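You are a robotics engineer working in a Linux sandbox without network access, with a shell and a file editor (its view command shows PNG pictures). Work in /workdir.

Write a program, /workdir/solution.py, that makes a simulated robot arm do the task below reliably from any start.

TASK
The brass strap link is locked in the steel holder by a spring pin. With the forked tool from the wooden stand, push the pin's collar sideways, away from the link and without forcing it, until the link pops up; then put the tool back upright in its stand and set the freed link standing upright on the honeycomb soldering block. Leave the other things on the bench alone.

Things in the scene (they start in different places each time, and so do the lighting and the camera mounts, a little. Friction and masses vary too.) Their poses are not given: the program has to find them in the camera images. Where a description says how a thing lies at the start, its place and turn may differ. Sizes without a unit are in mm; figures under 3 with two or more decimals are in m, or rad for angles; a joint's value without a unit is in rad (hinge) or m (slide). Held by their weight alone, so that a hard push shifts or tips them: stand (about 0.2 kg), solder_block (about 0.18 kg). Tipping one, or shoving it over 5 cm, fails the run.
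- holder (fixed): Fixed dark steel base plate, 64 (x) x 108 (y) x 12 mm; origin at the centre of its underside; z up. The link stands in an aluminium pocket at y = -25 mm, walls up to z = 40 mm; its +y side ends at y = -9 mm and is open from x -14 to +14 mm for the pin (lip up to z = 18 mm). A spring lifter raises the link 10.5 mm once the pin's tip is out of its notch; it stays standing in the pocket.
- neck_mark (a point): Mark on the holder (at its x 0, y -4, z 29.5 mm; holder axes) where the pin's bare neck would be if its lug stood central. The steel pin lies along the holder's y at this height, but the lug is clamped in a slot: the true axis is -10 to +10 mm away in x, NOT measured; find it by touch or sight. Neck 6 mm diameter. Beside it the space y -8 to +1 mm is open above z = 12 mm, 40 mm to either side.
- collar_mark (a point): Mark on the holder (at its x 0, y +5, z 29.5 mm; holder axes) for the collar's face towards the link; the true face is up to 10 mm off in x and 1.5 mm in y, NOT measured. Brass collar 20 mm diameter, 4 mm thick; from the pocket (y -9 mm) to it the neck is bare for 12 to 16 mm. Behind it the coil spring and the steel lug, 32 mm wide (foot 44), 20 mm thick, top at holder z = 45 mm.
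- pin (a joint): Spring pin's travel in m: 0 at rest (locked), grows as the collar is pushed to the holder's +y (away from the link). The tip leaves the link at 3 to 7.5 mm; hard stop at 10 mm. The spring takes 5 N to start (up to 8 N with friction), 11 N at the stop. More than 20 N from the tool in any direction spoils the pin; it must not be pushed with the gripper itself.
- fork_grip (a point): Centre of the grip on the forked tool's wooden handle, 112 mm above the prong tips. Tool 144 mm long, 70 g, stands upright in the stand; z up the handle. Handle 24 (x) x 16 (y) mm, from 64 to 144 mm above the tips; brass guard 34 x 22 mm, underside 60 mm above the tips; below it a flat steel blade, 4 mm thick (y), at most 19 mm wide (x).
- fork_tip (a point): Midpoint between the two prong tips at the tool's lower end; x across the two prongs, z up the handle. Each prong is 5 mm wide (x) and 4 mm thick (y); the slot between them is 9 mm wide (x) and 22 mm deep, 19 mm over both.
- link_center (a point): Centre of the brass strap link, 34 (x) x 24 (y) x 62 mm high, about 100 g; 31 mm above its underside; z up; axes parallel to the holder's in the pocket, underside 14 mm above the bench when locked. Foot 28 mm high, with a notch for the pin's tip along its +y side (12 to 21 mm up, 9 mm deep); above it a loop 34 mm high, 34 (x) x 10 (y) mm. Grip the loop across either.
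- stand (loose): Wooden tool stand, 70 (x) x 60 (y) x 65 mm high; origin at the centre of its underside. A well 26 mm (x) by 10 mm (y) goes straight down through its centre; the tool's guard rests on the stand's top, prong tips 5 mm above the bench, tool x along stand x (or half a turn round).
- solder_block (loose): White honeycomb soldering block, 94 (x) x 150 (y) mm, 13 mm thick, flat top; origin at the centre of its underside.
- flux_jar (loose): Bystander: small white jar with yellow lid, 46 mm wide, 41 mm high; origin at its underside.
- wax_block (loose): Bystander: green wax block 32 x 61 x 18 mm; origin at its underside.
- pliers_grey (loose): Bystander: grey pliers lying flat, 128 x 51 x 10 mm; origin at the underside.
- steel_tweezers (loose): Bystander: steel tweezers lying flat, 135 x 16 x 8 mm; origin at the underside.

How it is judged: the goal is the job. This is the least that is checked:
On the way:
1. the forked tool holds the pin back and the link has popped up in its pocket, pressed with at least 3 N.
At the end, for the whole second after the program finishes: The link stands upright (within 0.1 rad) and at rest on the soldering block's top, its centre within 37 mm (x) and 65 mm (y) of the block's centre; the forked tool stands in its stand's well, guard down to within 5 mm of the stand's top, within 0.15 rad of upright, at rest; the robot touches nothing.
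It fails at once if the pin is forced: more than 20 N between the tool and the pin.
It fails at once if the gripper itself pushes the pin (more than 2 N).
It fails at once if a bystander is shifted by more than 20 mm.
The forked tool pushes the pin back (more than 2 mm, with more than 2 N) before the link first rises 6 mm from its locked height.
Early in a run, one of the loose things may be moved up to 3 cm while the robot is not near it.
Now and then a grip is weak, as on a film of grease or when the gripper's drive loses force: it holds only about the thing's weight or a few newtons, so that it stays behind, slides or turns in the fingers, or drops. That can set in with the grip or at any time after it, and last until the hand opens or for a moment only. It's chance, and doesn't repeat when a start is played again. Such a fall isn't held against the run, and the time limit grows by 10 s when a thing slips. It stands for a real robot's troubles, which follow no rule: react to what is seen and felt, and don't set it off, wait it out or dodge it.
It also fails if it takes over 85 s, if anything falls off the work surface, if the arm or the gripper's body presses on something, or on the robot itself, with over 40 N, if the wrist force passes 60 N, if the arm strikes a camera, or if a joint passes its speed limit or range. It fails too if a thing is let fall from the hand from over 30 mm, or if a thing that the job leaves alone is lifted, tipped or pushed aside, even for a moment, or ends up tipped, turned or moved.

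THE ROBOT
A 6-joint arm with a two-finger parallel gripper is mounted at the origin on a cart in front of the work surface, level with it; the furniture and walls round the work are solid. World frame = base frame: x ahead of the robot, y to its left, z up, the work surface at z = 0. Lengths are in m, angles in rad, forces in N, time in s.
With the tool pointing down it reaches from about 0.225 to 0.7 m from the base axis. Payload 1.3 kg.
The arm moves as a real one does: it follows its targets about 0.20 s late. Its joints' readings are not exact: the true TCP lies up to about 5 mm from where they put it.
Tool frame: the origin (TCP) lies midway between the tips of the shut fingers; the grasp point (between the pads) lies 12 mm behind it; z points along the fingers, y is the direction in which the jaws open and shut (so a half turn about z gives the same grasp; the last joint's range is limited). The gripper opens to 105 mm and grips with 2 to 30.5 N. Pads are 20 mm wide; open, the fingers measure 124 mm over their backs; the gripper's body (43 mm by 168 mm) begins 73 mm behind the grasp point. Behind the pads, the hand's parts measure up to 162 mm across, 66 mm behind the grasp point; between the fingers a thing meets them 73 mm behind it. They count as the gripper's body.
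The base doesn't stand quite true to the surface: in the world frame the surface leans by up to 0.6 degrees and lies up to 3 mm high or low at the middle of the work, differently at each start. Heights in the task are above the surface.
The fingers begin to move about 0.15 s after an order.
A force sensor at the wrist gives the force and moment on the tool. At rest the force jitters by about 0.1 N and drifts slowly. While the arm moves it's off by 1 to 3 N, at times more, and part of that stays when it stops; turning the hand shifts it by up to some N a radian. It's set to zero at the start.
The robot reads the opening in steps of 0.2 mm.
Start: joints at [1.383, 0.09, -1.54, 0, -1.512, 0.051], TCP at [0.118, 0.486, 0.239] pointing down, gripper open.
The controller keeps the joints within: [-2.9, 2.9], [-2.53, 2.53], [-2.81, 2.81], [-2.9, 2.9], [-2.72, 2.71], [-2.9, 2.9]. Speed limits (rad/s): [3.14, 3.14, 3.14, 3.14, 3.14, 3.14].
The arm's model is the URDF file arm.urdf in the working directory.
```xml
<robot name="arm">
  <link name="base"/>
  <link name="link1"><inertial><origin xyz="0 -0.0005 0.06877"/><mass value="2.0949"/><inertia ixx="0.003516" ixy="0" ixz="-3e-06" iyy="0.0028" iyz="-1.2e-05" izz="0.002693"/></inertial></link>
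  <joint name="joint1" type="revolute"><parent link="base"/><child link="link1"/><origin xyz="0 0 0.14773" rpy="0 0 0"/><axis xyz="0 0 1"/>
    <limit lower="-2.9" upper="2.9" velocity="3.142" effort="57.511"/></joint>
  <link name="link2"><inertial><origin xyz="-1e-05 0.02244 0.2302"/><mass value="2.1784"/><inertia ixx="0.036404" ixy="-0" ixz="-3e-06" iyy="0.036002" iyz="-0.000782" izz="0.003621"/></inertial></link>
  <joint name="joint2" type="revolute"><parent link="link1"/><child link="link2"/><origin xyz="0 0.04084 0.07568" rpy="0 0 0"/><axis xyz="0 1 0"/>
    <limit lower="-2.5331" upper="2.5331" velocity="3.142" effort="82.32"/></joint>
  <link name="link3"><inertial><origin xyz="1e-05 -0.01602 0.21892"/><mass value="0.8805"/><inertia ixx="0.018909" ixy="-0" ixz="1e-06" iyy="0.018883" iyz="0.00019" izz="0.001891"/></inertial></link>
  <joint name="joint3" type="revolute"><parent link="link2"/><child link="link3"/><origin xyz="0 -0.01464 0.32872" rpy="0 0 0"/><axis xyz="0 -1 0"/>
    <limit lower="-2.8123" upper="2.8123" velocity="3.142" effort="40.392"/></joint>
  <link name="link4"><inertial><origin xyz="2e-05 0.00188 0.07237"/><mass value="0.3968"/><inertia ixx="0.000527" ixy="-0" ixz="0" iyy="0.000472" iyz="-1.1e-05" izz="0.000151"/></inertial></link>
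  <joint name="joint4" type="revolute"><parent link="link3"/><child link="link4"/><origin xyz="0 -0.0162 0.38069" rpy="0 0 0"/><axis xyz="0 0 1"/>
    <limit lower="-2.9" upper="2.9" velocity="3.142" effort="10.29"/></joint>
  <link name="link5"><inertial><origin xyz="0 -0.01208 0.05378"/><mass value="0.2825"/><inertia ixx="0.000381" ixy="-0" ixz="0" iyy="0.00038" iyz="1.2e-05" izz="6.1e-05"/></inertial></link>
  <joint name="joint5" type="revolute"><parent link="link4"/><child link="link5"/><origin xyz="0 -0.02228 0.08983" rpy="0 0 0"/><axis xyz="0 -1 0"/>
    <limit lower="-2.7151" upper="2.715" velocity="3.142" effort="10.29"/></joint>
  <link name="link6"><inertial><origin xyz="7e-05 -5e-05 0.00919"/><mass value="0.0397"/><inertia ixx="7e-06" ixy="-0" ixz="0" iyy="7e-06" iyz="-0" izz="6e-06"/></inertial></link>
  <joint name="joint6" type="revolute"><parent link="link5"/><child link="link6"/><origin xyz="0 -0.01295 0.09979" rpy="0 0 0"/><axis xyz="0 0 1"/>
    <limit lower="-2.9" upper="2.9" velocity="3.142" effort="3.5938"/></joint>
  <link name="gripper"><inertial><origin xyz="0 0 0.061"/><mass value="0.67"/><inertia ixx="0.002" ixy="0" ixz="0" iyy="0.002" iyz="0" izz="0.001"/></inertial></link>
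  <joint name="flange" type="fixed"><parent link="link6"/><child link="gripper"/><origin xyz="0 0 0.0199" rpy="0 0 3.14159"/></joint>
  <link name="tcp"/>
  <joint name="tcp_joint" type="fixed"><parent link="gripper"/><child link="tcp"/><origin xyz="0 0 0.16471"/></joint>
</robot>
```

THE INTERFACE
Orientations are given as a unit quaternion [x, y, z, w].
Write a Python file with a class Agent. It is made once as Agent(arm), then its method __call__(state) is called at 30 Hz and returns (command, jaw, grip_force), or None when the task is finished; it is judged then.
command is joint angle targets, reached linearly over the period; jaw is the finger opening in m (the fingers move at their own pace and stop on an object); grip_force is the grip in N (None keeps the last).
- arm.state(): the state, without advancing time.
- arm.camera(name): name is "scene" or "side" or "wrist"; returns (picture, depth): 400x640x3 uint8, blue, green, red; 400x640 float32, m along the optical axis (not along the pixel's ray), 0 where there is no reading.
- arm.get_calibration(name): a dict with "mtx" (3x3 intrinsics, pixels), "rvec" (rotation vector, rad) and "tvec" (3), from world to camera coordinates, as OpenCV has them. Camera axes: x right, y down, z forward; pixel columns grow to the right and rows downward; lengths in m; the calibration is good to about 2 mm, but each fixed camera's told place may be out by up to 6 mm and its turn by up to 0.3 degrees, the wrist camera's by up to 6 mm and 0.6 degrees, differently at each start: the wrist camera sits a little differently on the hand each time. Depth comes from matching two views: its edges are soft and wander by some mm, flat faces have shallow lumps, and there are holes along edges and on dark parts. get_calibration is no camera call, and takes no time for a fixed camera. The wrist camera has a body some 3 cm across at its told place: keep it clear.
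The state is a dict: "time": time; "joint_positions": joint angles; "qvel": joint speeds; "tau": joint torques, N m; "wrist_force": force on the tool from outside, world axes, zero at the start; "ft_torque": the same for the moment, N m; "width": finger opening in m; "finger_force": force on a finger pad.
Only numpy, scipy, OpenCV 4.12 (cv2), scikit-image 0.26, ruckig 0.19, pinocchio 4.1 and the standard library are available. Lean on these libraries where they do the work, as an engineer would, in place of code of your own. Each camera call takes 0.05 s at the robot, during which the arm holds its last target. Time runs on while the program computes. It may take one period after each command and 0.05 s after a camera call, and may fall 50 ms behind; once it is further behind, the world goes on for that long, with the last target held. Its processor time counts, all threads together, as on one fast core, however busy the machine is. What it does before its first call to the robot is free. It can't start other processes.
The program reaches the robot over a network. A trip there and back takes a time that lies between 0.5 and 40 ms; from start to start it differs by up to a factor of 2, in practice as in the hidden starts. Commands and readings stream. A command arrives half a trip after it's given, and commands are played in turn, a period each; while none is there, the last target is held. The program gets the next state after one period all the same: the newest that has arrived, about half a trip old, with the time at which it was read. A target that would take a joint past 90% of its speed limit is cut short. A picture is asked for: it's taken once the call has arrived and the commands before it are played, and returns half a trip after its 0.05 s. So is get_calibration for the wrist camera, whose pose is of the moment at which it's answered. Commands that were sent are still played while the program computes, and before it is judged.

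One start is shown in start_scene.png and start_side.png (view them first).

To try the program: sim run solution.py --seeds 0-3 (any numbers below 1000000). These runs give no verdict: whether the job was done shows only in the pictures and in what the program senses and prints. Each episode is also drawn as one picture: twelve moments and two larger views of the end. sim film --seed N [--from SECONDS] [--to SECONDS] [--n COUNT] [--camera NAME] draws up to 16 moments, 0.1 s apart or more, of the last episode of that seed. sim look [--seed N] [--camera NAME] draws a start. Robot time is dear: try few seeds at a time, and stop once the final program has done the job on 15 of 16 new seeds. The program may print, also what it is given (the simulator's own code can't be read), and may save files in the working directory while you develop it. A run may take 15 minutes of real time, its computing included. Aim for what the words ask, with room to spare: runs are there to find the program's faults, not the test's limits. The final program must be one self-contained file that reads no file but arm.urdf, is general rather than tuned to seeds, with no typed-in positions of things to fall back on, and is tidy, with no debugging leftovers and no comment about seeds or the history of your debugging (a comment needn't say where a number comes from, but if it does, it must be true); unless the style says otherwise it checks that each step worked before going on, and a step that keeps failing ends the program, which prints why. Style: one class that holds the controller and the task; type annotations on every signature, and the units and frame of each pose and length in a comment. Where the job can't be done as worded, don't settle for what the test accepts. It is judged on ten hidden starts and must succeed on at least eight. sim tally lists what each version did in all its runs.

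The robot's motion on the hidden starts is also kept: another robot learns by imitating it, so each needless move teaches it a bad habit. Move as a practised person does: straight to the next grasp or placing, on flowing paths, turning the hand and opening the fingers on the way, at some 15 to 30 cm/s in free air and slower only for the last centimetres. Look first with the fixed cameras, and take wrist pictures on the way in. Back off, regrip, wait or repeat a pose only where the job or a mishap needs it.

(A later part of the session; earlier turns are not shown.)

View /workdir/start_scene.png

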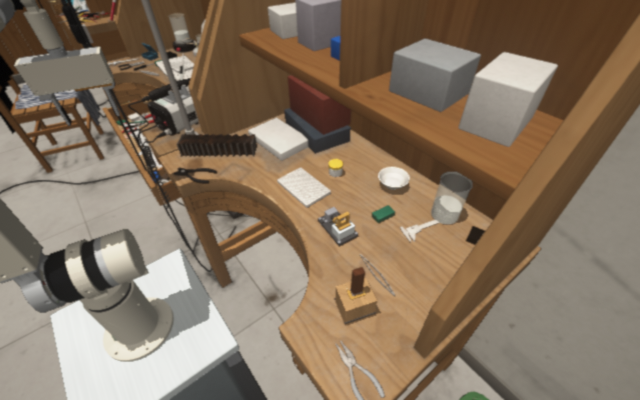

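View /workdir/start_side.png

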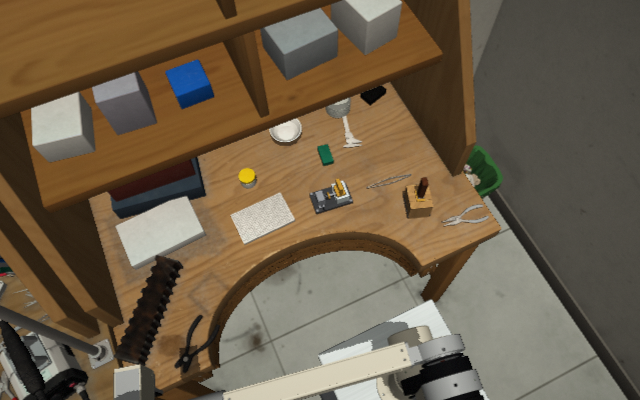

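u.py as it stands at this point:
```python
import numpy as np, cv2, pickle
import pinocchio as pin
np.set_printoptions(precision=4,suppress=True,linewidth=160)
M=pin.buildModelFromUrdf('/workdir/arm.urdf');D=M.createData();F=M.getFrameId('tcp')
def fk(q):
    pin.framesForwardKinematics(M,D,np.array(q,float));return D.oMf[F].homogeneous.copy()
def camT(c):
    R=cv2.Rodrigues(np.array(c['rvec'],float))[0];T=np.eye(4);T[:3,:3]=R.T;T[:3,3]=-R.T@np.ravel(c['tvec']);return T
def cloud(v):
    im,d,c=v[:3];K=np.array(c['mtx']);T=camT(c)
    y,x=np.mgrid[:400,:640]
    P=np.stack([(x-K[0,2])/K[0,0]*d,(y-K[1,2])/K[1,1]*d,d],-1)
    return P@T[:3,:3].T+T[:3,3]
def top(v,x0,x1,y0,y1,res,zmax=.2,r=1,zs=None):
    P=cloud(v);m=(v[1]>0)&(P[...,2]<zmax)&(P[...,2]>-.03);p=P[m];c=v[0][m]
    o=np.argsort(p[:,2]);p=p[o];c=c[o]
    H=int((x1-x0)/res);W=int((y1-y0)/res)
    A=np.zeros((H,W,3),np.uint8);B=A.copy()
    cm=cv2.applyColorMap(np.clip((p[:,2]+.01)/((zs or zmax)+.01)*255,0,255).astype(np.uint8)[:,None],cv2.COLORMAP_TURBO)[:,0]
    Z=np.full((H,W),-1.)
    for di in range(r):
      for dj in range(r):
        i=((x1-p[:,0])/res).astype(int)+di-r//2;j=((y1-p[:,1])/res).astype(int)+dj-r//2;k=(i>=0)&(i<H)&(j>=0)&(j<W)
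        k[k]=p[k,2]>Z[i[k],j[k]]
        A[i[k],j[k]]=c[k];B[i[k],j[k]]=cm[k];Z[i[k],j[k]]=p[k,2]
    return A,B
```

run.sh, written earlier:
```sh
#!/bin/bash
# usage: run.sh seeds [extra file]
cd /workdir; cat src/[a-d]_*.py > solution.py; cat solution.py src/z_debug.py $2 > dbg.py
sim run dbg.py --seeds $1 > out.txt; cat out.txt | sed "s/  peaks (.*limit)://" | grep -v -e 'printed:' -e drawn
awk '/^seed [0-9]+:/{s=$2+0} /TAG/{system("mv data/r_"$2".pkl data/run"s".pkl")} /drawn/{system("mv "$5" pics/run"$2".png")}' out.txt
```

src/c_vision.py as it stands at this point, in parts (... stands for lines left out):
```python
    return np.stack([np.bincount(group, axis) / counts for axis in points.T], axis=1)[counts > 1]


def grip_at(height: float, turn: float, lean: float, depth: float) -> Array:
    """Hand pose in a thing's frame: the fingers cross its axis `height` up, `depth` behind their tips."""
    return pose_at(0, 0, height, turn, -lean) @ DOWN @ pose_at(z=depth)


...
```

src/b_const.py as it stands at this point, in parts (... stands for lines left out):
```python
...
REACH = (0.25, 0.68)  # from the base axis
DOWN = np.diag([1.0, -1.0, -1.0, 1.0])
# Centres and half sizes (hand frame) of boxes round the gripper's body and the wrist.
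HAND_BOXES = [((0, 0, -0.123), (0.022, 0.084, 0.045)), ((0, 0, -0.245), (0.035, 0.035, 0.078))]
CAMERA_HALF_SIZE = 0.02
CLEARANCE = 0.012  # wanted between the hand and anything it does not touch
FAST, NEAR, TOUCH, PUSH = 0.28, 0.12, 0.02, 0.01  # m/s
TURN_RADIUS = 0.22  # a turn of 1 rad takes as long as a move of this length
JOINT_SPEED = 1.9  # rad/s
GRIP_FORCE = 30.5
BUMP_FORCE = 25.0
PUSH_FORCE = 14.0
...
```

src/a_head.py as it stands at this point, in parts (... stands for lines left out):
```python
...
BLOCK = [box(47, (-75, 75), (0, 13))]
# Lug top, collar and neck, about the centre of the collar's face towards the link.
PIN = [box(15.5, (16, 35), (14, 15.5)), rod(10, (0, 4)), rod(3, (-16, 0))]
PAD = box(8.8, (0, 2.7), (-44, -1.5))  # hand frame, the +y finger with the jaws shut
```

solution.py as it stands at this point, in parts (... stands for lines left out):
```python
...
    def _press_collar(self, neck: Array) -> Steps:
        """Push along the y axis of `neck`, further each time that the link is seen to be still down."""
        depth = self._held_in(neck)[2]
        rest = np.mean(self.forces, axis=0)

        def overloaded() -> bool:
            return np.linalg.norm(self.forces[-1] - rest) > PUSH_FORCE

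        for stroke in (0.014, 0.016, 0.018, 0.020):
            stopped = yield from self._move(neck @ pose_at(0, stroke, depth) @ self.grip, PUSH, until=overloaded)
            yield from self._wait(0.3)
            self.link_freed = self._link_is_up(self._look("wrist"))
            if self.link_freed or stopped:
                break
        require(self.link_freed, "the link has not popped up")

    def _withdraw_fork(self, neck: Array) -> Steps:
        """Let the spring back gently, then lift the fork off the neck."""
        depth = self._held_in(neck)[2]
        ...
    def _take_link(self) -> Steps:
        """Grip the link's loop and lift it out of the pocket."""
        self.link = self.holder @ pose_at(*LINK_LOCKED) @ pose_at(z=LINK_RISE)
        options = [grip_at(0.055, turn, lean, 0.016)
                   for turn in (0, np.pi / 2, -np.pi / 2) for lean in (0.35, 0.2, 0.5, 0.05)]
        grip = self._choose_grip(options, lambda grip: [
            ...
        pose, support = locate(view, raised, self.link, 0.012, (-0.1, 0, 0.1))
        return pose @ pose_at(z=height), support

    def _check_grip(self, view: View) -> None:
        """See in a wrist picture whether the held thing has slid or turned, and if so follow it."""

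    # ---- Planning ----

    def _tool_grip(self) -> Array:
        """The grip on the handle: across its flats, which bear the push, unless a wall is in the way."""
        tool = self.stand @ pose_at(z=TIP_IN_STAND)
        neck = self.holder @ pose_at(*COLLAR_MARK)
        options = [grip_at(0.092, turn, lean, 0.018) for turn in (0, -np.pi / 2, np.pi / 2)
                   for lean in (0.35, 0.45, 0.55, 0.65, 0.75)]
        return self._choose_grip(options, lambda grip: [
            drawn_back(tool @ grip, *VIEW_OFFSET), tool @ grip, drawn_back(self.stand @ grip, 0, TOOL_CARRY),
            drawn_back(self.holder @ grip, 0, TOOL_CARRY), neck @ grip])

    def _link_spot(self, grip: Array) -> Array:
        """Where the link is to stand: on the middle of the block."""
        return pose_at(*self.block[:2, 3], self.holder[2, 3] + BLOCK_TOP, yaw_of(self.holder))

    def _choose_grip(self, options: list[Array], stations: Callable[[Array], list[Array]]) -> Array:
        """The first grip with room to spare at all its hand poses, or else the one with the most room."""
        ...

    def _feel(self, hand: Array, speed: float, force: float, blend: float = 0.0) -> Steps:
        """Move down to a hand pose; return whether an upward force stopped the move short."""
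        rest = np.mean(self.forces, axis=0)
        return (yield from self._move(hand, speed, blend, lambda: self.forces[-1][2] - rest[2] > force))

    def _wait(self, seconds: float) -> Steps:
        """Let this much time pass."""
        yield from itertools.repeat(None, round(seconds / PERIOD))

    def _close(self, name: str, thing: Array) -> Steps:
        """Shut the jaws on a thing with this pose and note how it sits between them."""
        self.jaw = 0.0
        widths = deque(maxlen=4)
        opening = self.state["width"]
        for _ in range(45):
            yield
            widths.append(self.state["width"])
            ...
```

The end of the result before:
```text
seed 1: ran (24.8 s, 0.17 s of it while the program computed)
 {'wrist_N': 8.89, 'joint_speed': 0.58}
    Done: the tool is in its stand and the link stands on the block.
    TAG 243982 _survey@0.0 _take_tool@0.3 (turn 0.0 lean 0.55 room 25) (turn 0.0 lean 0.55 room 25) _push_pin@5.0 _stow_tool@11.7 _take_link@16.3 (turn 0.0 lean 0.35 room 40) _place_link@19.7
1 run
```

```bash
cd /workdir; cat > an.py <<'E'
from u import *
import sys
from solution import *
exec(open('draw.py').read())
R=pickle.load(open(f'data/run{sys.argv[1]}.pkl','rb'));mode=sys.argv[2]
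if mode=='log':
    t0,t1,k=float(sys.argv[3]),float(sys.argv[4]),int(sys.argv[5]);H=R[sys.argv[6] if len(sys.argv)>6 else 'holder'];Hi=np.linalg.inv(H)
    np.set_printoptions(precision=1,floatmode='fixed')
    for st,q,j,n in [l for l in R['log'] if t0<=l[0]['time']<=t1][::k]:
        a=(Hi@fk(st['joint_positions']))[:3,3]*1e3;c=(Hi@fk(q))[:3,3]*1e3
        print('%.2f'%st['time'],a,c-a,'F',Hi[:3,:3]@st['wrist_force'],'w%.1f f%.0f'%(st['width']*1e3,st['finger_force']),n.replace('_','')[-16:])
if mode=='fits':
    for i,sh,(p,s),n in R['fits']: print(i,R['raw'][i][1]['name'],'%.1f'%R['raw'][i][1]['t'],n,p[:3,3],'%.3f %.2f'%(yaw_of(p),s))
if mode=='pics':
    o=[];t0,t1=(float(sys.argv[3]),float(sys.argv[4])) if len(sys.argv)>3 else (1,99)
    for i,(a,m) in enumerate(R['raw']):
        if (m['name']!='wrist' and len(sys.argv)<6) or not t0<=m['t']<=t1: continue
        v=make_view(*a);im=a[0].copy()
        for j,sh,(p,s),n in R['fits']:
            if j==i:
                for x in project(v,apply(p,outline(v,sh,p)[0]))[0]: im[int(round(x[1])),int(round(x[0]))]=(0,255,0)
        cv2.putText(im,'%d %.1f %s'%(i,m['t'],m['step']),(5,15),0,.5,(255,255,255));o.append(im[:,80:560])
    n=4 if len(o)>3 else len(o)
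    o+=[o[0]*0]*(-len(o)%n);cv2.imwrite('m.png',np.vstack([np.hstack(o[i:i+n]) for i in range(0,len(o),n)]))
E
python an.py 1 pics; python an.py 1 log 3.2 11.8 3
```

View /workdir/m.png

View /workdir/pics/run1.png

```text
3.23 [-20.7 152.3 142.6] [ 25.9 -12.8 -29.2] F [-0.9  1.0 -1.3] w49.9 f0 taketool/move
3.33 [ -9.8 147.0 130.7] [ 23.8 -11.5 -30.0] F [-2.2  1.5 -1.2] w49.9 f0 taketool/move
3.42 [  0.9 141.8 118.2] [ 18.4  -8.7 -28.4] F [-0.3  0.9 -0.2] w49.9 f0 taketool/move
3.52 [  9.7 137.4 105.7] [ 12.6  -5.6 -22.5] F [-3.6  1.6 -1.2] w49.9 f0 taketool/move
3.62 [ 15.8 134.3  94.7] [  6.9  -2.7 -12.6] F [-1.4  0.4 -2.1] w49.9 f0 taketool/move
3.73 [ 19.3 132.5  87.2] [ 3.4 -0.9 -5.2] F [-1.0  1.0 -1.6] w49.9 f0 taketool/close
3.83 [ 21.2 131.9  84.0] [ 1.5 -0.3 -2.0] F [-1.7  0.9 -1.1] w49.9 f0 taketool/close
3.92 [ 22.2 131.9  83.1] [ 0.5 -0.2 -1.0] F [-2.2  0.9 -0.9] w40.7 f0 taketool/close
4.03 [ 22.6 131.9  82.8] [ 0.1 -0.2 -0.7] F [-2.2  1.0 -0.6] w19.7 f0 taketool/close
4.12 [ 22.9 131.9  82.8] [-0.2 -0.3 -0.7] F [-2.2  0.9  0.1] w15.9 f30 taketool/close
4.22 [ 23.0 131.9  82.8] [-0.3 -0.2  0.5] F [-2.2  1.0  0.3] w15.9 f30 taketool/move
4.33 [ 23.1 131.9  82.8] [-0.4 -0.2  8.2] F [-2.2  1.0  0.1] w15.9 f30 taketool/move
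4.42 [ 22.5 131.6  82.8] [ 0.2 -0.0 24.9] F [-1.8  0.5 -0.4] w15.9 f30 taketool/move
4.53 [ 20.8 130.7  86.7] [ 1.9  1.0 43.8] F [-0.6  0.8 -1.9] w15.9 f30 taketool/move
4.62 [ 21.6 130.2 101.6] [ 1.2  1.4 51.1] F [-0.2  0.3 -1.4] w15.9 f30 taketool/move
4.72 [ 22.8 129.9 122.0] [-0.1  1.8 46.0] F [-1.4  0.3 -0.4] w15.9 f30 taketool/move
4.83 [ 23.6 129.5 142.3] [-0.9  2.1 32.1] F [-1.5  1.2 -1.6] w15.9 f30 taketool/move
4.92 [ 24.0 129.6 158.3] [-1.2  2.0 16.8] F [-2.1  1.0 -1.6] w15.9 f30 taketool/move
5.08 [ 23.3 130.4 170.3] [-1.1  0.2  4.8] F [-2.1  1.3 -1.1] w15.9 f30 pushpin/move
5.18 [ 22.7 130.7 172.5] [-4.4 -6.8  3.1] F [-1.6  0.9 -0.8] w15.9 f30 pushpin/move
5.28 [ 22.4 130.8 175.5] [-12.3 -21.1   0.9] F [-2.1  0.9 -1.5] w15.9 f30 pushpin/move
5.38 [ 19.5 125.7 177.6] [-19.8 -33.8  -0.1] F [-2.1  0.9 -2.3] w15.9 f30 pushpin/move
5.48 [ 12.7 114.1 178.0] [-23.4 -40.4   0.5] F [-1.6  1.4 -1.1] w15.9 f30 pushpin/move
5.58 [  3.7  98.5 178.8] [-24.9 -42.9   0.7] F [-0.5  1.1 -1.9] w15.9 f30 pushpin/move
5.68 [ -6.2  81.3 179.8] [-25.5 -43.8   0.8] F [-1.4  1.1 -2.4] w15.9 f30 pushpin/move
5.78 [-16.6  63.3 180.8] [-25.5 -43.7   0.9] F [-1.1  1.3 -2.2] w15.9 f30 pushpin/move
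5.88 [-27.1  45.0 181.7] [-23.3 -39.8   0.8] F [-1.9  0.6 -1.7] w15.9 f30 pushpin/move
5.98 [-36.7  27.5 183.0] [-17.7 -29.2  -0.1] F [-3.9 -0.5 -1.8] w15.9 f30 pushpin/move
6.08 [-44.4  13.1 184.3] [-10.6 -15.9  -1.3] F [-0.8 -1.0 -0.7] w15.9 f30 pushpin/move
6.18 [-49.3   4.4 185.3] [-5.8 -7.2 -2.3] F [-1.7  0.1 -1.0] w15.9 f30 shpin/steadylook
6.28 [-51.5   0.5 185.8] [-3.5 -3.3 -2.8] F [-1.6  0.2 -1.4] w15.9 f30 shpin/steadylook
6.38 [-52.7  -1.0 185.5] [-2.3 -1.8 -2.5] F [-1.9  0.5 -1.5] w15.9 f30 shpin/steadylook
6.48 [-53.7  -1.7 184.5] [-1.3 -1.1 -1.5] F [-1.5  0.2 -1.6] w15.9 f30 shpin/steadylook
6.64 [-54.5  -2.2 183.5] [ 0.4 -0.6 -1.3] F [-1.5  0.3 -1.2] w15.9 f30 pushpin/move
6.74 [-54.7  -2.4 183.3] [ 6.2 -0.3 -6.3] F [-1.4  0.3 -1.1] w15.9 f30 pushpin/move
6.84 [-53.6  -2.6 183.1] [ 17.4  -0.1 -17.3] F [-1.5  0.9 -1.1] w15.9 f30 pushpin/move
6.94 [-49.4  -3.1 176.8] [ 29.0   0.6 -25.6] F [-2.5  1.1 -0.7] w15.9 f30 pushpin/move
7.04 [-39.5  -3.9 167.5] [ 33.8   1.5 -29.7] F [-1.2  0.6 -1.3] w15.9 f30 pushpin/move
7.14 [-26.5  -4.0 155.6] [ 29.7   1.7 -26.0] F [-1.4  1.7 -0.9] w15.9 f30 pushpin/move
7.24 [-14.1  -4.0 143.4] [ 20.0   1.7 -17.2] F [-1.8 -0.4 -2.4] w15.9 f30 pushpin/move
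7.34 [ -5.2  -4.0 134.0] [11.1  1.7 -9.8] F [-2.3  0.1 -1.4] w15.9 f30 pushpin/move
7.44 [  0.0  -3.8 128.4] [ 5.9  1.5 -6.2] F [-1.5  0.6 -0.9] w15.9 f30 pushpin/move
7.54 [  3.1  -3.4 125.4] [ 2.9  1.0 -5.3] F [-2.1  0.4 -1.0] w15.9 f30 pushpin/move
7.64 [  4.6  -2.9 123.3] [ 1.3  0.6 -5.1] F [-1.9  0.2 -1.1] w15.9 f30 pushpin/move
7.74 [  5.5  -2.6 121.4] [ 0.4  0.3 -5.2] F [-1.7 -0.1 -0.4] w15.9 f30 pushpin/move
7.84 [  6.3  -2.5 120.0] [-0.4  0.2 -5.2] F [-1.7  0.7 -0.8] w15.9 f30 ushpin/feel/move
7.94 [  7.1  -2.5 118.8] [-1.1  0.2 -5.9] F [-1.4 -0.0 -0.8] w15.9 f30 ushpin/feel/move
8.04 [  7.8  -2.6 117.8] [-1.8  0.3 -6.9] F [-1.7  0.3 -1.1] w15.9 f30 ushpin/feel/move
8.14 [  7.5  -2.5 115.6] [-1.6  0.2 -6.7] F [-1.4  0.3 -0.7] w15.9 f30 ushpin/feel/move
8.24 [  6.8  -2.4 112.6] [-0.9  0.1 -5.8] F [-1.7  0.7 -1.5] w15.9 f30 ushpin/feel/move
8.34 [  6.4  -2.4 110.1] [-0.5  0.0 -5.3] F [-1.6 -0.1 -1.3] w15.9 f30 ushpin/feel/move
8.44 [  6.2  -2.3 107.8] [-0.3  0.0 -5.0] F [-1.7  0.4 -1.4] w15.9 f30 ushpin/feel/move
8.54 [  6.1  -2.3 105.7] [-0.2 -0.0 -4.9] F [-1.7  0.6 -1.5] w15.9 f30 ushpin/feel/move
8.64 [  6.1  -2.3 103.6] [-0.1 -0.0 -4.8] F [-1.8  0.5 -1.1] w15.9 f30 ushpin/feel/move
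8.74 [  6.0  -2.3 101.6] [-0.1 -0.1 -4.7] F [-1.6  0.0 -1.5] w15.9 f30 ushpin/feel/move
8.84 [ 6.0 -2.2 99.6] [-0.1 -0.1 -4.4] F [-1.6 -0.1 -1.0] w15.9 f30 ushpin/feel/move
8.94 [ 6.0 -2.2 97.5] [ 0.0 -0.0 -2.4] F [-2.0  0.4 -1.5] w15.9 f30 presscollar/move
9.04 [ 5.9 -2.2 96.1] [ 0.1  0.9 -0.8] F [-1.5  0.1 -1.5] w15.9 f30 presscollar/move
9.14 [ 5.9 -2.1 95.5] [ 0.1  1.8 -0.0] F [-1.5  0.2 -1.1] w15.9 f30 presscollar/move
9.24 [ 6.0 -1.4 95.3] [0.0 2.0 0.3] F [-1.3  0.3 -1.0] w15.9 f30 presscollar/move
9.34 [ 5.9 -0.6 95.0] [0.1 2.1 0.7] F [-1.8  0.2 -1.2] w15.9 f30 presscollar/move
9.44 [ 5.8  0.4 94.7] [0.2 2.2 1.3] F [-1.7  0.3 -1.0] w15.9 f30 presscollar/move
9.54 [ 5.6  1.4 94.4] [0.3 2.2 1.8] F [-1.5  0.4 -1.1] w15.9 f30 presscollar/move
9.64 [ 5.6  2.1 94.2] [0.4 2.5 2.1] F [-1.6 -1.5 -1.0] w15.9 f30 presscollar/move
9.74 [ 5.6  2.2 94.2] [0.3 3.3 2.3] F [-1.0 -3.7 -1.4] w15.9 f30 presscollar/move
9.84 [ 5.4  2.6 94.5] [0.5 3.9 2.1] F [-1.4 -5.8 -1.8] w15.9 f30 presscollar/move
9.94 [ 5.3  3.2 94.8] [0.6 4.3 2.0] F [-1.5 -6.0 -2.4] w15.9 f30 presscollar/move
10.04 [ 5.3  4.0 95.0] [0.7 4.5 2.0] F [-1.2 -6.8 -2.3] w15.9 f30 presscollar/move
10.14 [ 5.2  4.7 95.1] [0.8 4.7 2.1] F [-1.2 -7.3 -2.1] w15.9 f30 presscollar/move
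10.24 [ 5.2  5.5 95.2] [0.8 4.9 2.1] F [-1.2 -7.6 -2.2] w16.0 f30 presscollar/move
10.34 [ 5.1  6.3 95.4] [0.8 5.1 2.1] F [-1.1 -8.2 -2.5] w16.0 f30 presscollar/move
10.44 [ 5.1  7.1 95.5] [0.8 4.6 2.0] F [-1.3 -8.4 -2.1] w16.0 f30 presscollar/wait
10.54 [ 5.2  7.9 95.8] [0.8 3.8 1.8] F [-1.5 -8.2 -2.6] w16.0 f30 presscollar/wait
10.64 [ 5.1  8.3 95.8] [0.8 3.4 1.7] F [-1.2 -8.5 -2.8] w16.0 f30 presscollar/wait
10.74 [ 5.1  8.4 95.9] [0.8 3.2 1.7] F [-1.2 -8.5 -2.6] w16.0 f30 ithdrawfork/move
10.90 [ 5.1  8.4 95.9] [0.8 1.0 1.4] F [-1.3 -8.5 -2.5] w16.0 f30 ithdrawfork/move
11.00 [ 5.1  8.5 95.8] [ 0.8 -3.0  0.9] F [-1.5 -8.6 -2.5] w16.0 f30 ithdrawfork/move
11.10 [ 5.1  8.0 95.9] [ 0.9 -6.5  0.5] F [-1.6 -7.4 -1.6] w15.9 f30 ithdrawfork/move
11.20 [ 4.8  6.0 95.8] [ 1.2 -7.9  0.1] F [-1.4 -3.1 -0.2] w15.9 f30 ithdrawfork/move
11.30 [ 4.4  4.7 95.5] [ 1.6 -7.0  1.5] F [-1.9  0.7 -1.3] w15.9 f30 ithdrawfork/move
11.40 [ 4.9  2.0 96.0] [ 1.1 -4.3  8.7] F [-1.1  0.0 -1.9] w15.9 f30 ithdrawfork/move
11.50 [ 5.0  0.1 97.3] [ 0.9 -2.4 23.9] F [-1.5  0.0 -1.5] w15.9 f30 ithdrawfork/move
11.60 [  4.4  -0.6 101.4] [ 1.6 -1.7 41.1] F [-1.7  0.6 -2.6] w15.9 f30 ithdrawfork/move
11.70 [  4.8  -1.2 115.0] [ 1.2 -1.1 46.4] F [-2.2  0.4 -3.0] w15.9 f30 ithdrawfork/move
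11.80 [  5.7  -1.4 133.3] [ 0.2  0.3 39.3] F [-0.8  1.0 -1.1] w15.9 f30 stowtool/move
```

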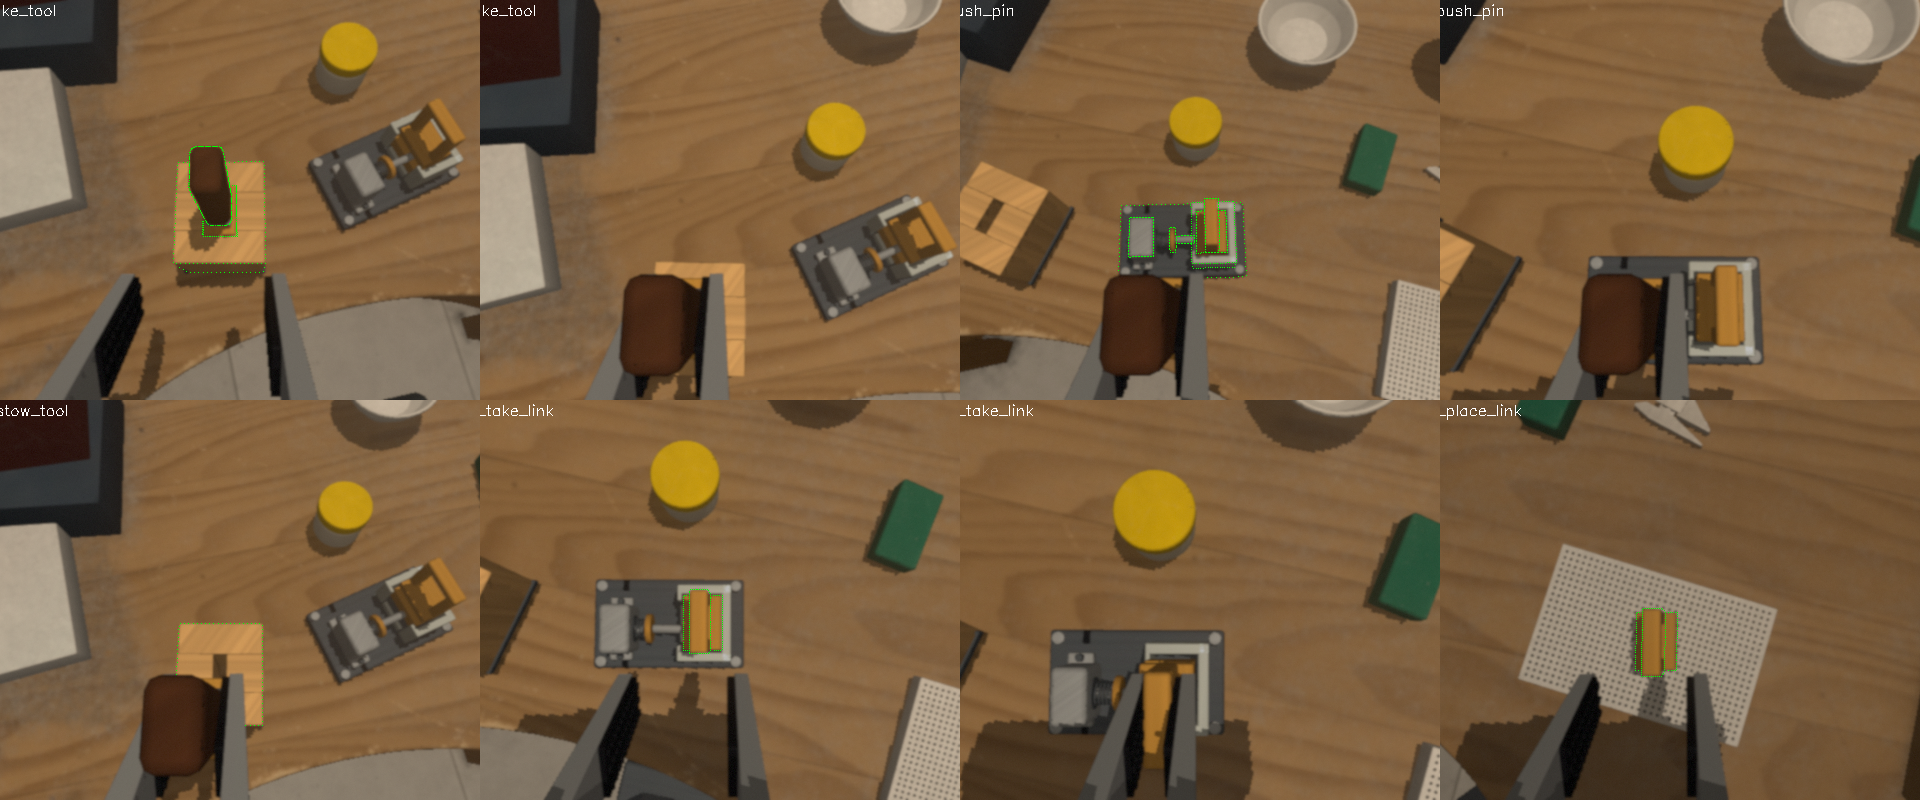

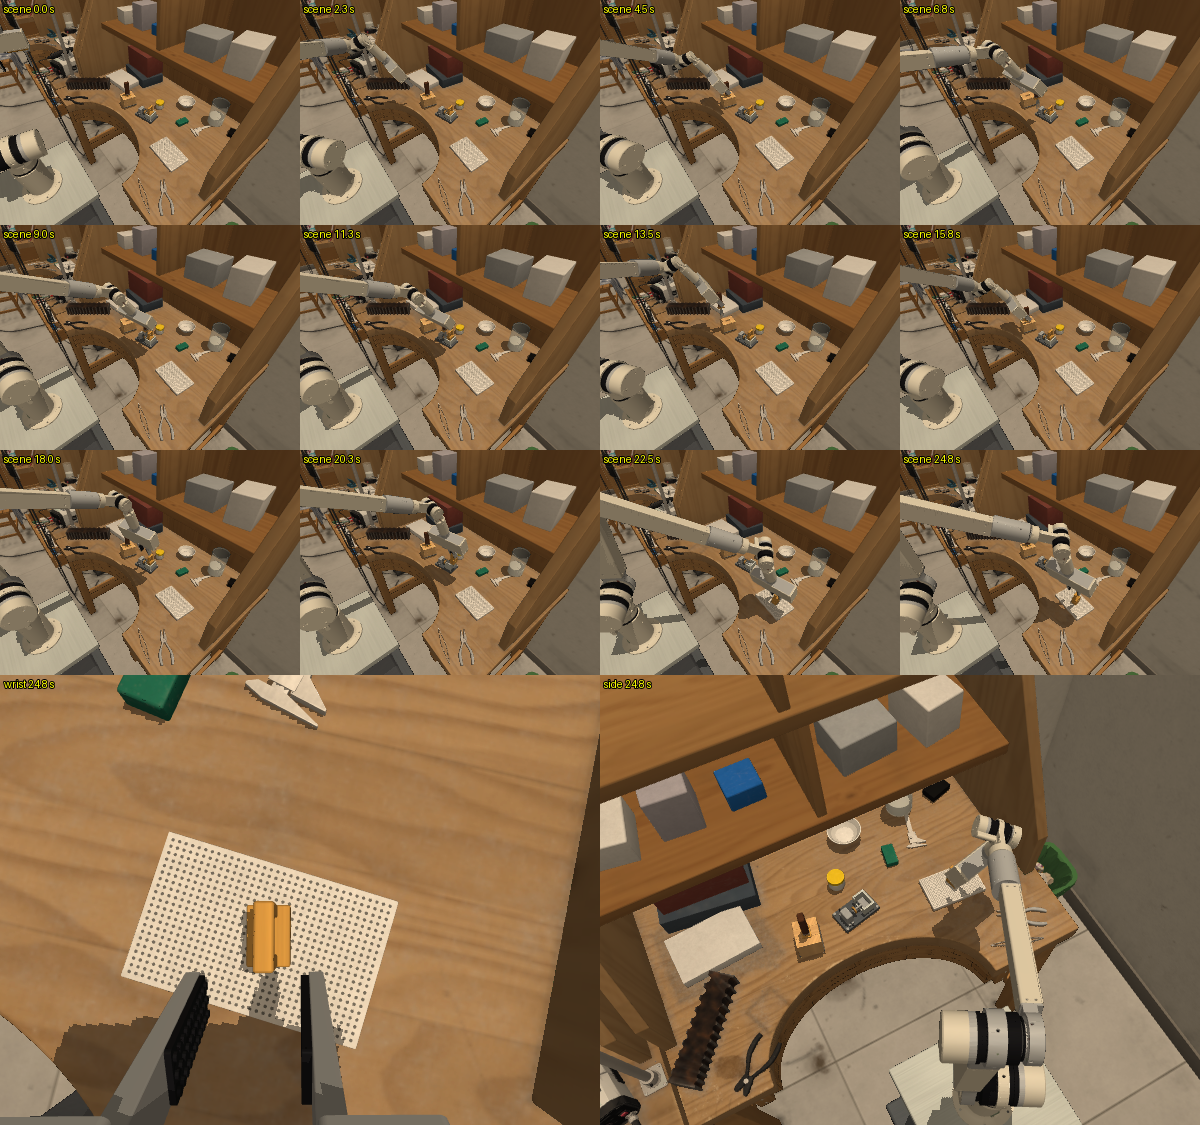

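```bash
cd /workdir; python - <<'E'
s=open('src/d_agent.py').read()
a=s.index('    def _check_grip');b=s.index('    # ---- Planning')
s=s[:a]+'''    def _check_grip(self, view: View) -> None:
        """See in a wrist picture whether the held thing has slid or turned, and if so follow it."""
        hand = view.camera @ np.linalg.inv(self.mount)
        pivot = hand @ pose_at(z=-GRIP_DEPTH)
        thing = np.linalg.inv(self.grip @ pose_at(z=-GRIP_DEPTH))  # pivot frame
        parts, sides = (TOOL, (1,)) if self.held == "tool" else (LINK, (1, -1))
        shape = [apply(thing, part) for part in parts]
        cover = [apply(hand, (FINGER + (0, self.state["width"] / 2, 0)) * (1, side, 1)) for side in sides]
        seen, support = fit(view, shape, pivot, BETWEEN_PADS, cover)
        if support < 0.8:
            poses = [pivot @ pose_at(pitch=turn) for turn in np.arange(-0.6, 0.61, 0.04)]
            shifts = grid(0.002, 0.02, 0, 0.036) + (0, 0, 0.026)
            other, rival = fit(view, shape, search(view, shape, poses, shifts, cover), BETWEEN_PADS, cover)
            if rival > support + 0.1:
                seen, support = other, rival
        slip = np.linalg.inv(pivot) @ seen
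        print(self.held, np.round(slip[:3, 3] * 1e3, 1), round(slip[0, 2], 3), np.round((np.linalg.inv(thing) @ slip @ thing)[:3, 3] * 1e3, 1), round(support, 2))

'''+s[b:]
a=s.index('        rest = np.mean(self.forces, axis=0)\n\n        def over');b=s.index('        require(self.link_freed, "the link has not')
s=s[:a]+'''        rest = np.mean(self.forces, axis=0)

        def strained() -> bool:
            pried = self.state["width"] > self.grip_width + 0.003
            return pried or np.linalg.norm(self.forces[-1] - rest) > PUSH_FORCE

        # The strokes allow for the gap and for the give of the arm; the force limit ends an overlong one.
        for stroke in (0.017, 0.0195, 0.022):
            stopped = yield from self._move(neck @ pose_at(0, stroke, depth) @ self.grip, PUSH, until=strained)
            yield from self._wait(0.2)
            self.link_freed = self._link_is_up(self._look("wrist"))
            if self.link_freed or stopped:
                break
'''+s[b:]
s=s.replace("grip_at(0.055, turn, lean, 0.016)","grip_at(0.056, turn, lean)").replace("grip_at(0.092, turn, lean, 0.018)","grip_at(0.092, turn, lean)")
open('src/d_agent.py','w').write(s)
s=open('src/c_vision.py').read()
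s=s.replace("lean: float, depth: float)","lean: float)").replace("its axis `height` up, `depth` behind their tips.","its axis `height` up, leaning back.").replace("pose_at(z=depth)","pose_at(z=GRIP_DEPTH)")
open('src/c_vision.py','w').write(s)
s=open('src/b_const.py').read()
s=s.replace("GRIP_FORCE =","GRIP_DEPTH = 0.018  # from the fingertips back to where a gripped thing's axis crosses the pads\nGRIP_FORCE =").replace("SEEN =","BETWEEN_PADS = (0, 2, 4)  # x, z and pitch\nSEEN =")
s=s.replace("""HAND_BOXES = [((0, 0, -0.123), (0.022, 0.084, 0.045)), ((0, 0, -0.245), (0.035, 0.035, 0.078))]""","""HAND_BOXES = [((0, 0, -0.123), (0.022, 0.084, 0.045)), ((0, 0, -0.21), (0.028, 0.028, 0.045)),
              ((0, 0, -0.285), (0.05, 0.05, 0.035))]""").replace("0.02, 0.01  #","0.02, 0.012  #")
open('src/b_const.py','w').write(s)
s=open('src/a_head.py').read()
s=s.replace("PAD = box(8.8, (0, 2.7), (-44, -1.5))  # hand frame, the +y finger with the jaws shut\n","FINGER = box(9, (0, 9), (-78, 0))  # hand frame, the +y finger with the jaws shut\nPAD = box(8.8, (0, 2.7), (-44, -1.5))  # likewise, its black pad\n")
open('src/a_head.py','w').write(s)
E
python an.py 1 log 12.9 24 5 | cut -c1-100; ./run.sh 0,2,3,4 || true
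```

```text
12.90 [ -4.1 134.7 177.6] [-0.9  9.2 -1.6] F [-0.2  1.1 -1.1] w15.9 f30 wtool/steadylook
13.07 [ -4.7 141.1 177.7] [-0.4  2.8 -1.7] F [-1.8  0.9 -1.1] w15.9 f30 wtool/steadylook
13.29 [ -5.0 143.0 176.5] [ 0.9  0.5 -1.1] F [-1.7  1.0 -1.2] w15.9 f30 stowtool/move
13.46 [ -4.4 143.4 175.6] [12.8 -5.8 -7.1] F [-2.3  0.3 -0.8] w15.9 f30 stowtool/move
13.62 [  4.0 141.0 171.3] [16.7 -9.3 -9.7] F [-1.9  0.7 -1.0] w15.9 f30 stowtool/move
13.79 [ 15.4 134.6 164.0] [ 6.2 -3.4 -7.9] F [-1.4  0.2 -1.4] w15.9 f30 stowtool/move
13.96 [ 20.3 131.9 158.3] [ 1.4 -0.7 -8.6] F [-2.1  1.4 -1.3] w15.9 f30 owtool/feel/move
14.12 [ 23.2 132.0 155.0] [ -1.6  -0.8 -10.9] F [-1.5  0.9 -1.0] w15.9 f30 owtool/feel/move
14.29 [ 22.8 131.7 148.3] [ -1.2  -0.5 -10.9] F [-2.0  1.2 -0.7] w15.9 f30 owtool/feel/move
14.46 [ 22.1 131.4 140.7] [-0.4 -0.2 -9.6] F [-1.9  1.8 -1.6] w15.9 f30 owtool/feel/move
14.62 [ 21.8 131.3 133.9] [ -0.2  -0.1 -15.1] F [-1.5  1.2 -1.0] w15.9 f30 owtool/feel/move
14.79 [ 22.2 131.4 123.9] [ -0.5  -0.1 -25.0] F [-1.2  0.2 -0.8] w15.9 f30 owtool/feel/move
14.96 [ 21.8 131.1 106.4] [ -0.1   0.1 -18.1] F [-2.5  0.1 -1.6] w15.9 f30 owtool/feel/move
15.12 [ 21.2 131.0  92.4] [ 0.4  0.3 -7.3] F [-2.2  0.5 -1.4] w15.9 f30 owtool/feel/move
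15.29 [ 21.7 131.2  87.2] [-0.1  0.0 -5.4] F [-2.1  1.2 -1.6] w15.9 f30 owtool/feel/move
15.46 [ 21.8 131.3  83.6] [-0.2 -0.0 -4.5] F [-1.9  0.8 -1.2] w15.9 f30 owtool/feel/move
15.62 [ 23.1 131.5  83.2] [-0.6 -0.2  0.0] F [-3.5  0.6  5.1] w15.9 f30 stowtool/open
15.79 [ 22.5 131.4  82.3] [-0.1  0.1  1.2] F [-2.0  0.8 -1.0] w31.7 f0 stowtool/move
15.96 [ 21.8 131.1  82.0] [-3.3  2.1 14.0] F [-2.0  0.8 -0.3] w41.6 f0 stowtool/move
16.12 [ 18.1 130.4  88.0] [-9.9  7.5 41.2] F [-2.4  0.2 -2.0] w41.9 f0 stowtool/move
16.29 [  9.7 133.8 112.6] [-11.6   8.8  49.0] F [-1.3  1.4 -0.6] w41.9 f0 stowtool/move
16.46 [  1.2 138.6 144.2] [-7.3  0.4 27.5] F [-1.9  1.3 -1.0] w41.9 f0 takelink/move
16.62 [ -4.6 139.5 162.6] [ -5.4 -26.9   3.2] F [-2.1  1.3 -0.4] w36.4 f0 takelink/move
16.79 [ -7.8 123.1 166.4] [ -7.4 -47.5  -9.0] F [-2.0  1.5 -0.4] w36.1 f0 takelink/move
16.96 [-13.2  91.0 159.6] [ -7.3 -52.5 -10.7] F [-1.1  0.3  1.9] w36.1 f0 takelink/move
17.12 [-20.0  54.6 150.5] [ -5.6 -52.8  -9.9] F [-1.6  0.9 -0.7] w36.1 f0 takelink/move
17.29 [-24.7  18.3 144.5] [ -4.4 -39.9  -9.2] F [-1.2 -0.6 -0.7] w36.1 f0 takelink/move
17.46 [-28.3  -9.5 138.6] [ -1.2 -15.5  -4.1] F [-1.2 -0.4  0.2] w36.1 f0 takelink/move
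17.74 [-30.0 -22.8 135.5] [ 0.5 -2.2 -1.0] F [-1.4  1.1 -0.4] w36.1 f0 elink/steadylook
17.98 [-29.6 -24.3 134.7] [ 3.1 -0.8 -4.6] F [-1.5  0.5 -0.1] w36.1 f0 takelink/move
18.14 [-27.3 -24.9 131.6] [ 14.1  -0.9 -20.5] F [-1.4  0.4  0.1] w36.1 f0 takelink/move
18.31 [-17.9 -27.0 118.0] [ 16.1   0.6 -26.6] F [-1.0  0.7 -0.8] w36.1 f0 takelink/move
18.48 [ -7.0 -27.9  99.1] [ 10.8   1.5 -26.7] F [-1.6  0.3  0.6] w36.1 f0 takelink/move
18.64 [  0.3 -27.9  80.2] [  5.3   1.5 -14.8] F [-1.4 -0.2  0.2] w36.1 f0 takelink/move
18.81 [  3.7 -27.0  68.6] [ 1.9  0.6 -3.3] F [-1.3  0.2 -0.5] w36.1 f0 takelink/close
18.98 [  5.3 -26.7  66.3] [ 0.3  0.2 -1.0] F [-1.4  0.3 -0.2] w20.2 f0 takelink/close
19.14 [  5.7 -26.7  66.1] [-0.1  0.3 -0.7] F [-3.2 -1.6  1.4] w9.4 f30 takelink/move
19.31 [  5.8 -26.7  66.1] [-0.2  0.3  7.8] F [-3.4 -1.5  1.8] w9.4 f30 takelink/move
19.48 [  4.4 -26.3  67.2] [ 1.2 -0.1 26.3] F [-0.4 -2.6 -3.9] w9.4 f31 takelink/move
19.64 [  4.6 -25.8  82.9] [ 1.1 -0.7 19.9] F [-3.1 -0.3 -0.8] w9.4 f30 takelink/move
19.88 [  6.2 -26.1 100.5] [-1.1 -1.4  2.3] F [-1.2  0.1 -1.6] w9.4 f30 placelink/move
20.04 [  5.4 -26.3 102.2] [ -8.3 -17.2   0.7] F [-1.7  1.1 -1.7] w9.4 f30 placelink/move
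20.21 [  2.3 -37.8 105.4] [-23.4 -42.1  -2.5] F [-1.1  2.1 -0.8] w9.4 f30 placelink/move
20.38 [-11.6 -66.6 105.5] [-30.3 -55.0  -2.6] F [-0.9 -0.1 -1.3] w9.4 f30 placelink/move
20.54 [ -30.6 -105.6  105.5] [-32.2 -57.8  -2.6] F [-0.6  0.9 -0.5] w9.4 f30 placelink/move
20.71 [ -52.4 -146.2  104.7] [-31.0 -58.5  -1.8] F [-0.5 -0.0 -1.2] w9.4 f30 placelink/move
20.88 [ -73.2 -187.0  106.2] [-24.6 -46.6  -4.5] F [-3.9 -1.6 -1.6] w9.4 f30 placelink/move
21.04 [ -89.8 -220.3  105.5] [-11.9 -20.9 -19.0] F [-1.7 -0.5 -0.8] w9.4 f30 placelink/move
21.21 [ -98.0 -236.1   95.8] [ -3.7  -5.1 -25.9] F [-2.4  0.5 -2.1] w9.4 f30 placelink/move
21.38 [ -99.0 -241.2   80.7] [ -2.7  -0.1 -14.4] F [-2.1 -0.7 -1.8] w9.4 f30 placelink/move
21.54 [-100.7 -241.1   70.1] [-1.0 -0.1 -7.2] F [-1.6  0.5 -1.7] w9.4 f30 placelink/move
21.71 [-101.1 -241.3   65.2] [-0.6  0.0 -5.3] F [-1.7  0.3 -0.9] w9.4 f30 celink/feel/move
21.88 [-101.4 -241.3   61.5] [-0.2  0.0 -4.6] F [-1.4 -0.0 -1.2] w9.4 f30 celink/feel/move
22.04 [-101.5 -241.3   58.4] [-0.1  0.1 -4.8] F [-1.3  0.0 -1.5] w9.4 f30 celink/feel/move
22.21 [-101.3 -241.5   55.4] [-0.0  0.0 -0.0] F [-1.4  0.5  2.0] w9.4 f31 placelink/open
22.38 [-100.7 -241.9   55.3] [-0.6  0.4  0.1] F [-2.3  0.9  5.3] w9.7 f11 placelink/open
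22.54 [-101.1 -241.6   54.7] [-1.3  0.1  3.3] F [-1.3  0.1 -0.1] w32.9 f0 placelink/move
22.71 [-102.8 -240.8   54.6] [-8.3 -0.6 23.5] F [-1.6 -0.1 -0.8] w35.2 f0 placelink/move
22.88 [-108.9 -240.8   68.7] [-13.7  -0.5  35.9] F [-1.1  0.4 -0.4] w35.4 f0 placelink/move
23.04 [-117.7 -241.7   93.6] [-8.9  0.4 20.2] F [-1.3  0.1 -0.8] w35.4 f0 placelink/move
23.21 [-123.8 -241.9  108.9] [-2.8  0.6  5.0] F [-0.7  0.1 -0.0] w35.4 f0 elink/steadylook
23.38 [-126.1 -241.3  112.5] [-0.6  0.1  1.4] F [-1.6  0.1 -0.2] w35.4 f0 
seed 0: ran (1.73 s, 0.1 s of it while the program computed)
 {'wrist_N': 0.01, 'joint_speed': 0.0}
    0.3 s: 'take tool' failed: no grip leaves room for the hand
    0.4 s: 'take tool' failed: no grip leaves room for the hand
    0.4 s: 'take tool' failed: no grip leaves room for the hand
    0.4 s: 'take tool' failed: no grip leaves room for the hand
    Giving up: 'take tool' failed 4 times.
    TAG 028042 _survey@0.0 _take_tool@0.3 _take_tool@0.4 _take_tool@0.4 _take_tool@0.4
seed 2: ran (26.84 s, 0.23 s of it while the program computed)
 {'wrist_N': 10.33, 'joint_speed': 0.59}
    tool [-1.5  0.   3.1] -0.004 [ 0.3 -0.  -3.4] 0.95
    tool [-1.1 -0.   3.2] 0.003 [ 1.4  0.  -3.3] 0.98
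    tool [-1.  -0.   2.8] 0.003 [ 1.2  0.  -2.8] 0.93
    link [-2.8 -0.   4.6] 0.016 [-0.   0.  -5.3] 0.94
    Done: the tool is in its stand and the link stands on the block.
    TAG 968430 _survey@0.0 _take_tool@0.3 (turn 0.0 lean 0.65 room 22) (turn 0.0 lean 0.65 room 14) _push_pin@6.3 _stow_tool@13.4 _take_link@18.3 (turn 0.0 lean 0.35 room 45) _place_link@21.9
seed 3: ran (24.98 s, 0.53 s of it while the program computed)
 {'wrist_N': 10.14, 'joint_speed': 0.3}
    tool [ 1.8  0.  -0.8] 0.012 [2.  0.  1.8] 0.74
    tool [-0.4 -0.  -2.6] -0.057 [-7.1  0.   2. ] 0.79
    tool [ 1.9 -0.  -1.2] 0.012 [1.9 0.  2.1] 0.66
    link [-31023.1     -0.   66606.3] -0.369 [ -5975.2      0.  -73125.6] 1.0
    Done: the tool is in its stand and the link stands on the block.
    TAG 008966 _survey@0.0 _take_tool@0.3 (turn 0.0 lean 0.65 room 24) (turn 0.0 lean 0.65 room 24) _push_pin@4.7 _stow_tool@11.8 _take_link@16.6 (turn 0.0 lean 0.35 room 36) _place_link@20.1
seed 4: ran (20.4 s, 0.48 s of it while the program computed)
 {'wrist_N': 9.87, 'joint_speed': 0.29}
    tool [4.3 0.  0.3] 0.064 [ 9.7 -0.   2.3] 0.76
    tool [ 1.1  0.  -3. ] -0.021 [-2.6 -0.   3.1] 0.7
    tool [ 1.8  0.  -2.3] -0.003 [0.  0.  2.9] 0.7
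    18.0 s: 'take link' failed: the link is not seen
    18.3 s: 'take link' failed: the link is not seen
    18.7 s: 'take link' failed: the link is not seen
    19.0 s: 'take link' failed: the link is not seen
    Giving up: 'take link' failed 4 times.
    TAG 181387 _survey@0.0 _take_tool@0.3 (turn 0.0 lean 0.55 room 15) (turn 0.0 lean 0.55 room 15) _push_pin@5.0 _stow_tool@11.9 _take_link@16.5 (turn 0.0 lean 0.35 room 36) _take_link@18.1 (turn 0.0 lean 0.35 room 36) _take_link@18.4 (turn 0.0 lean 0.35 room 36) _take_link@18.8 (turn 0.0 lean 0.35 room 36)
4 run
```

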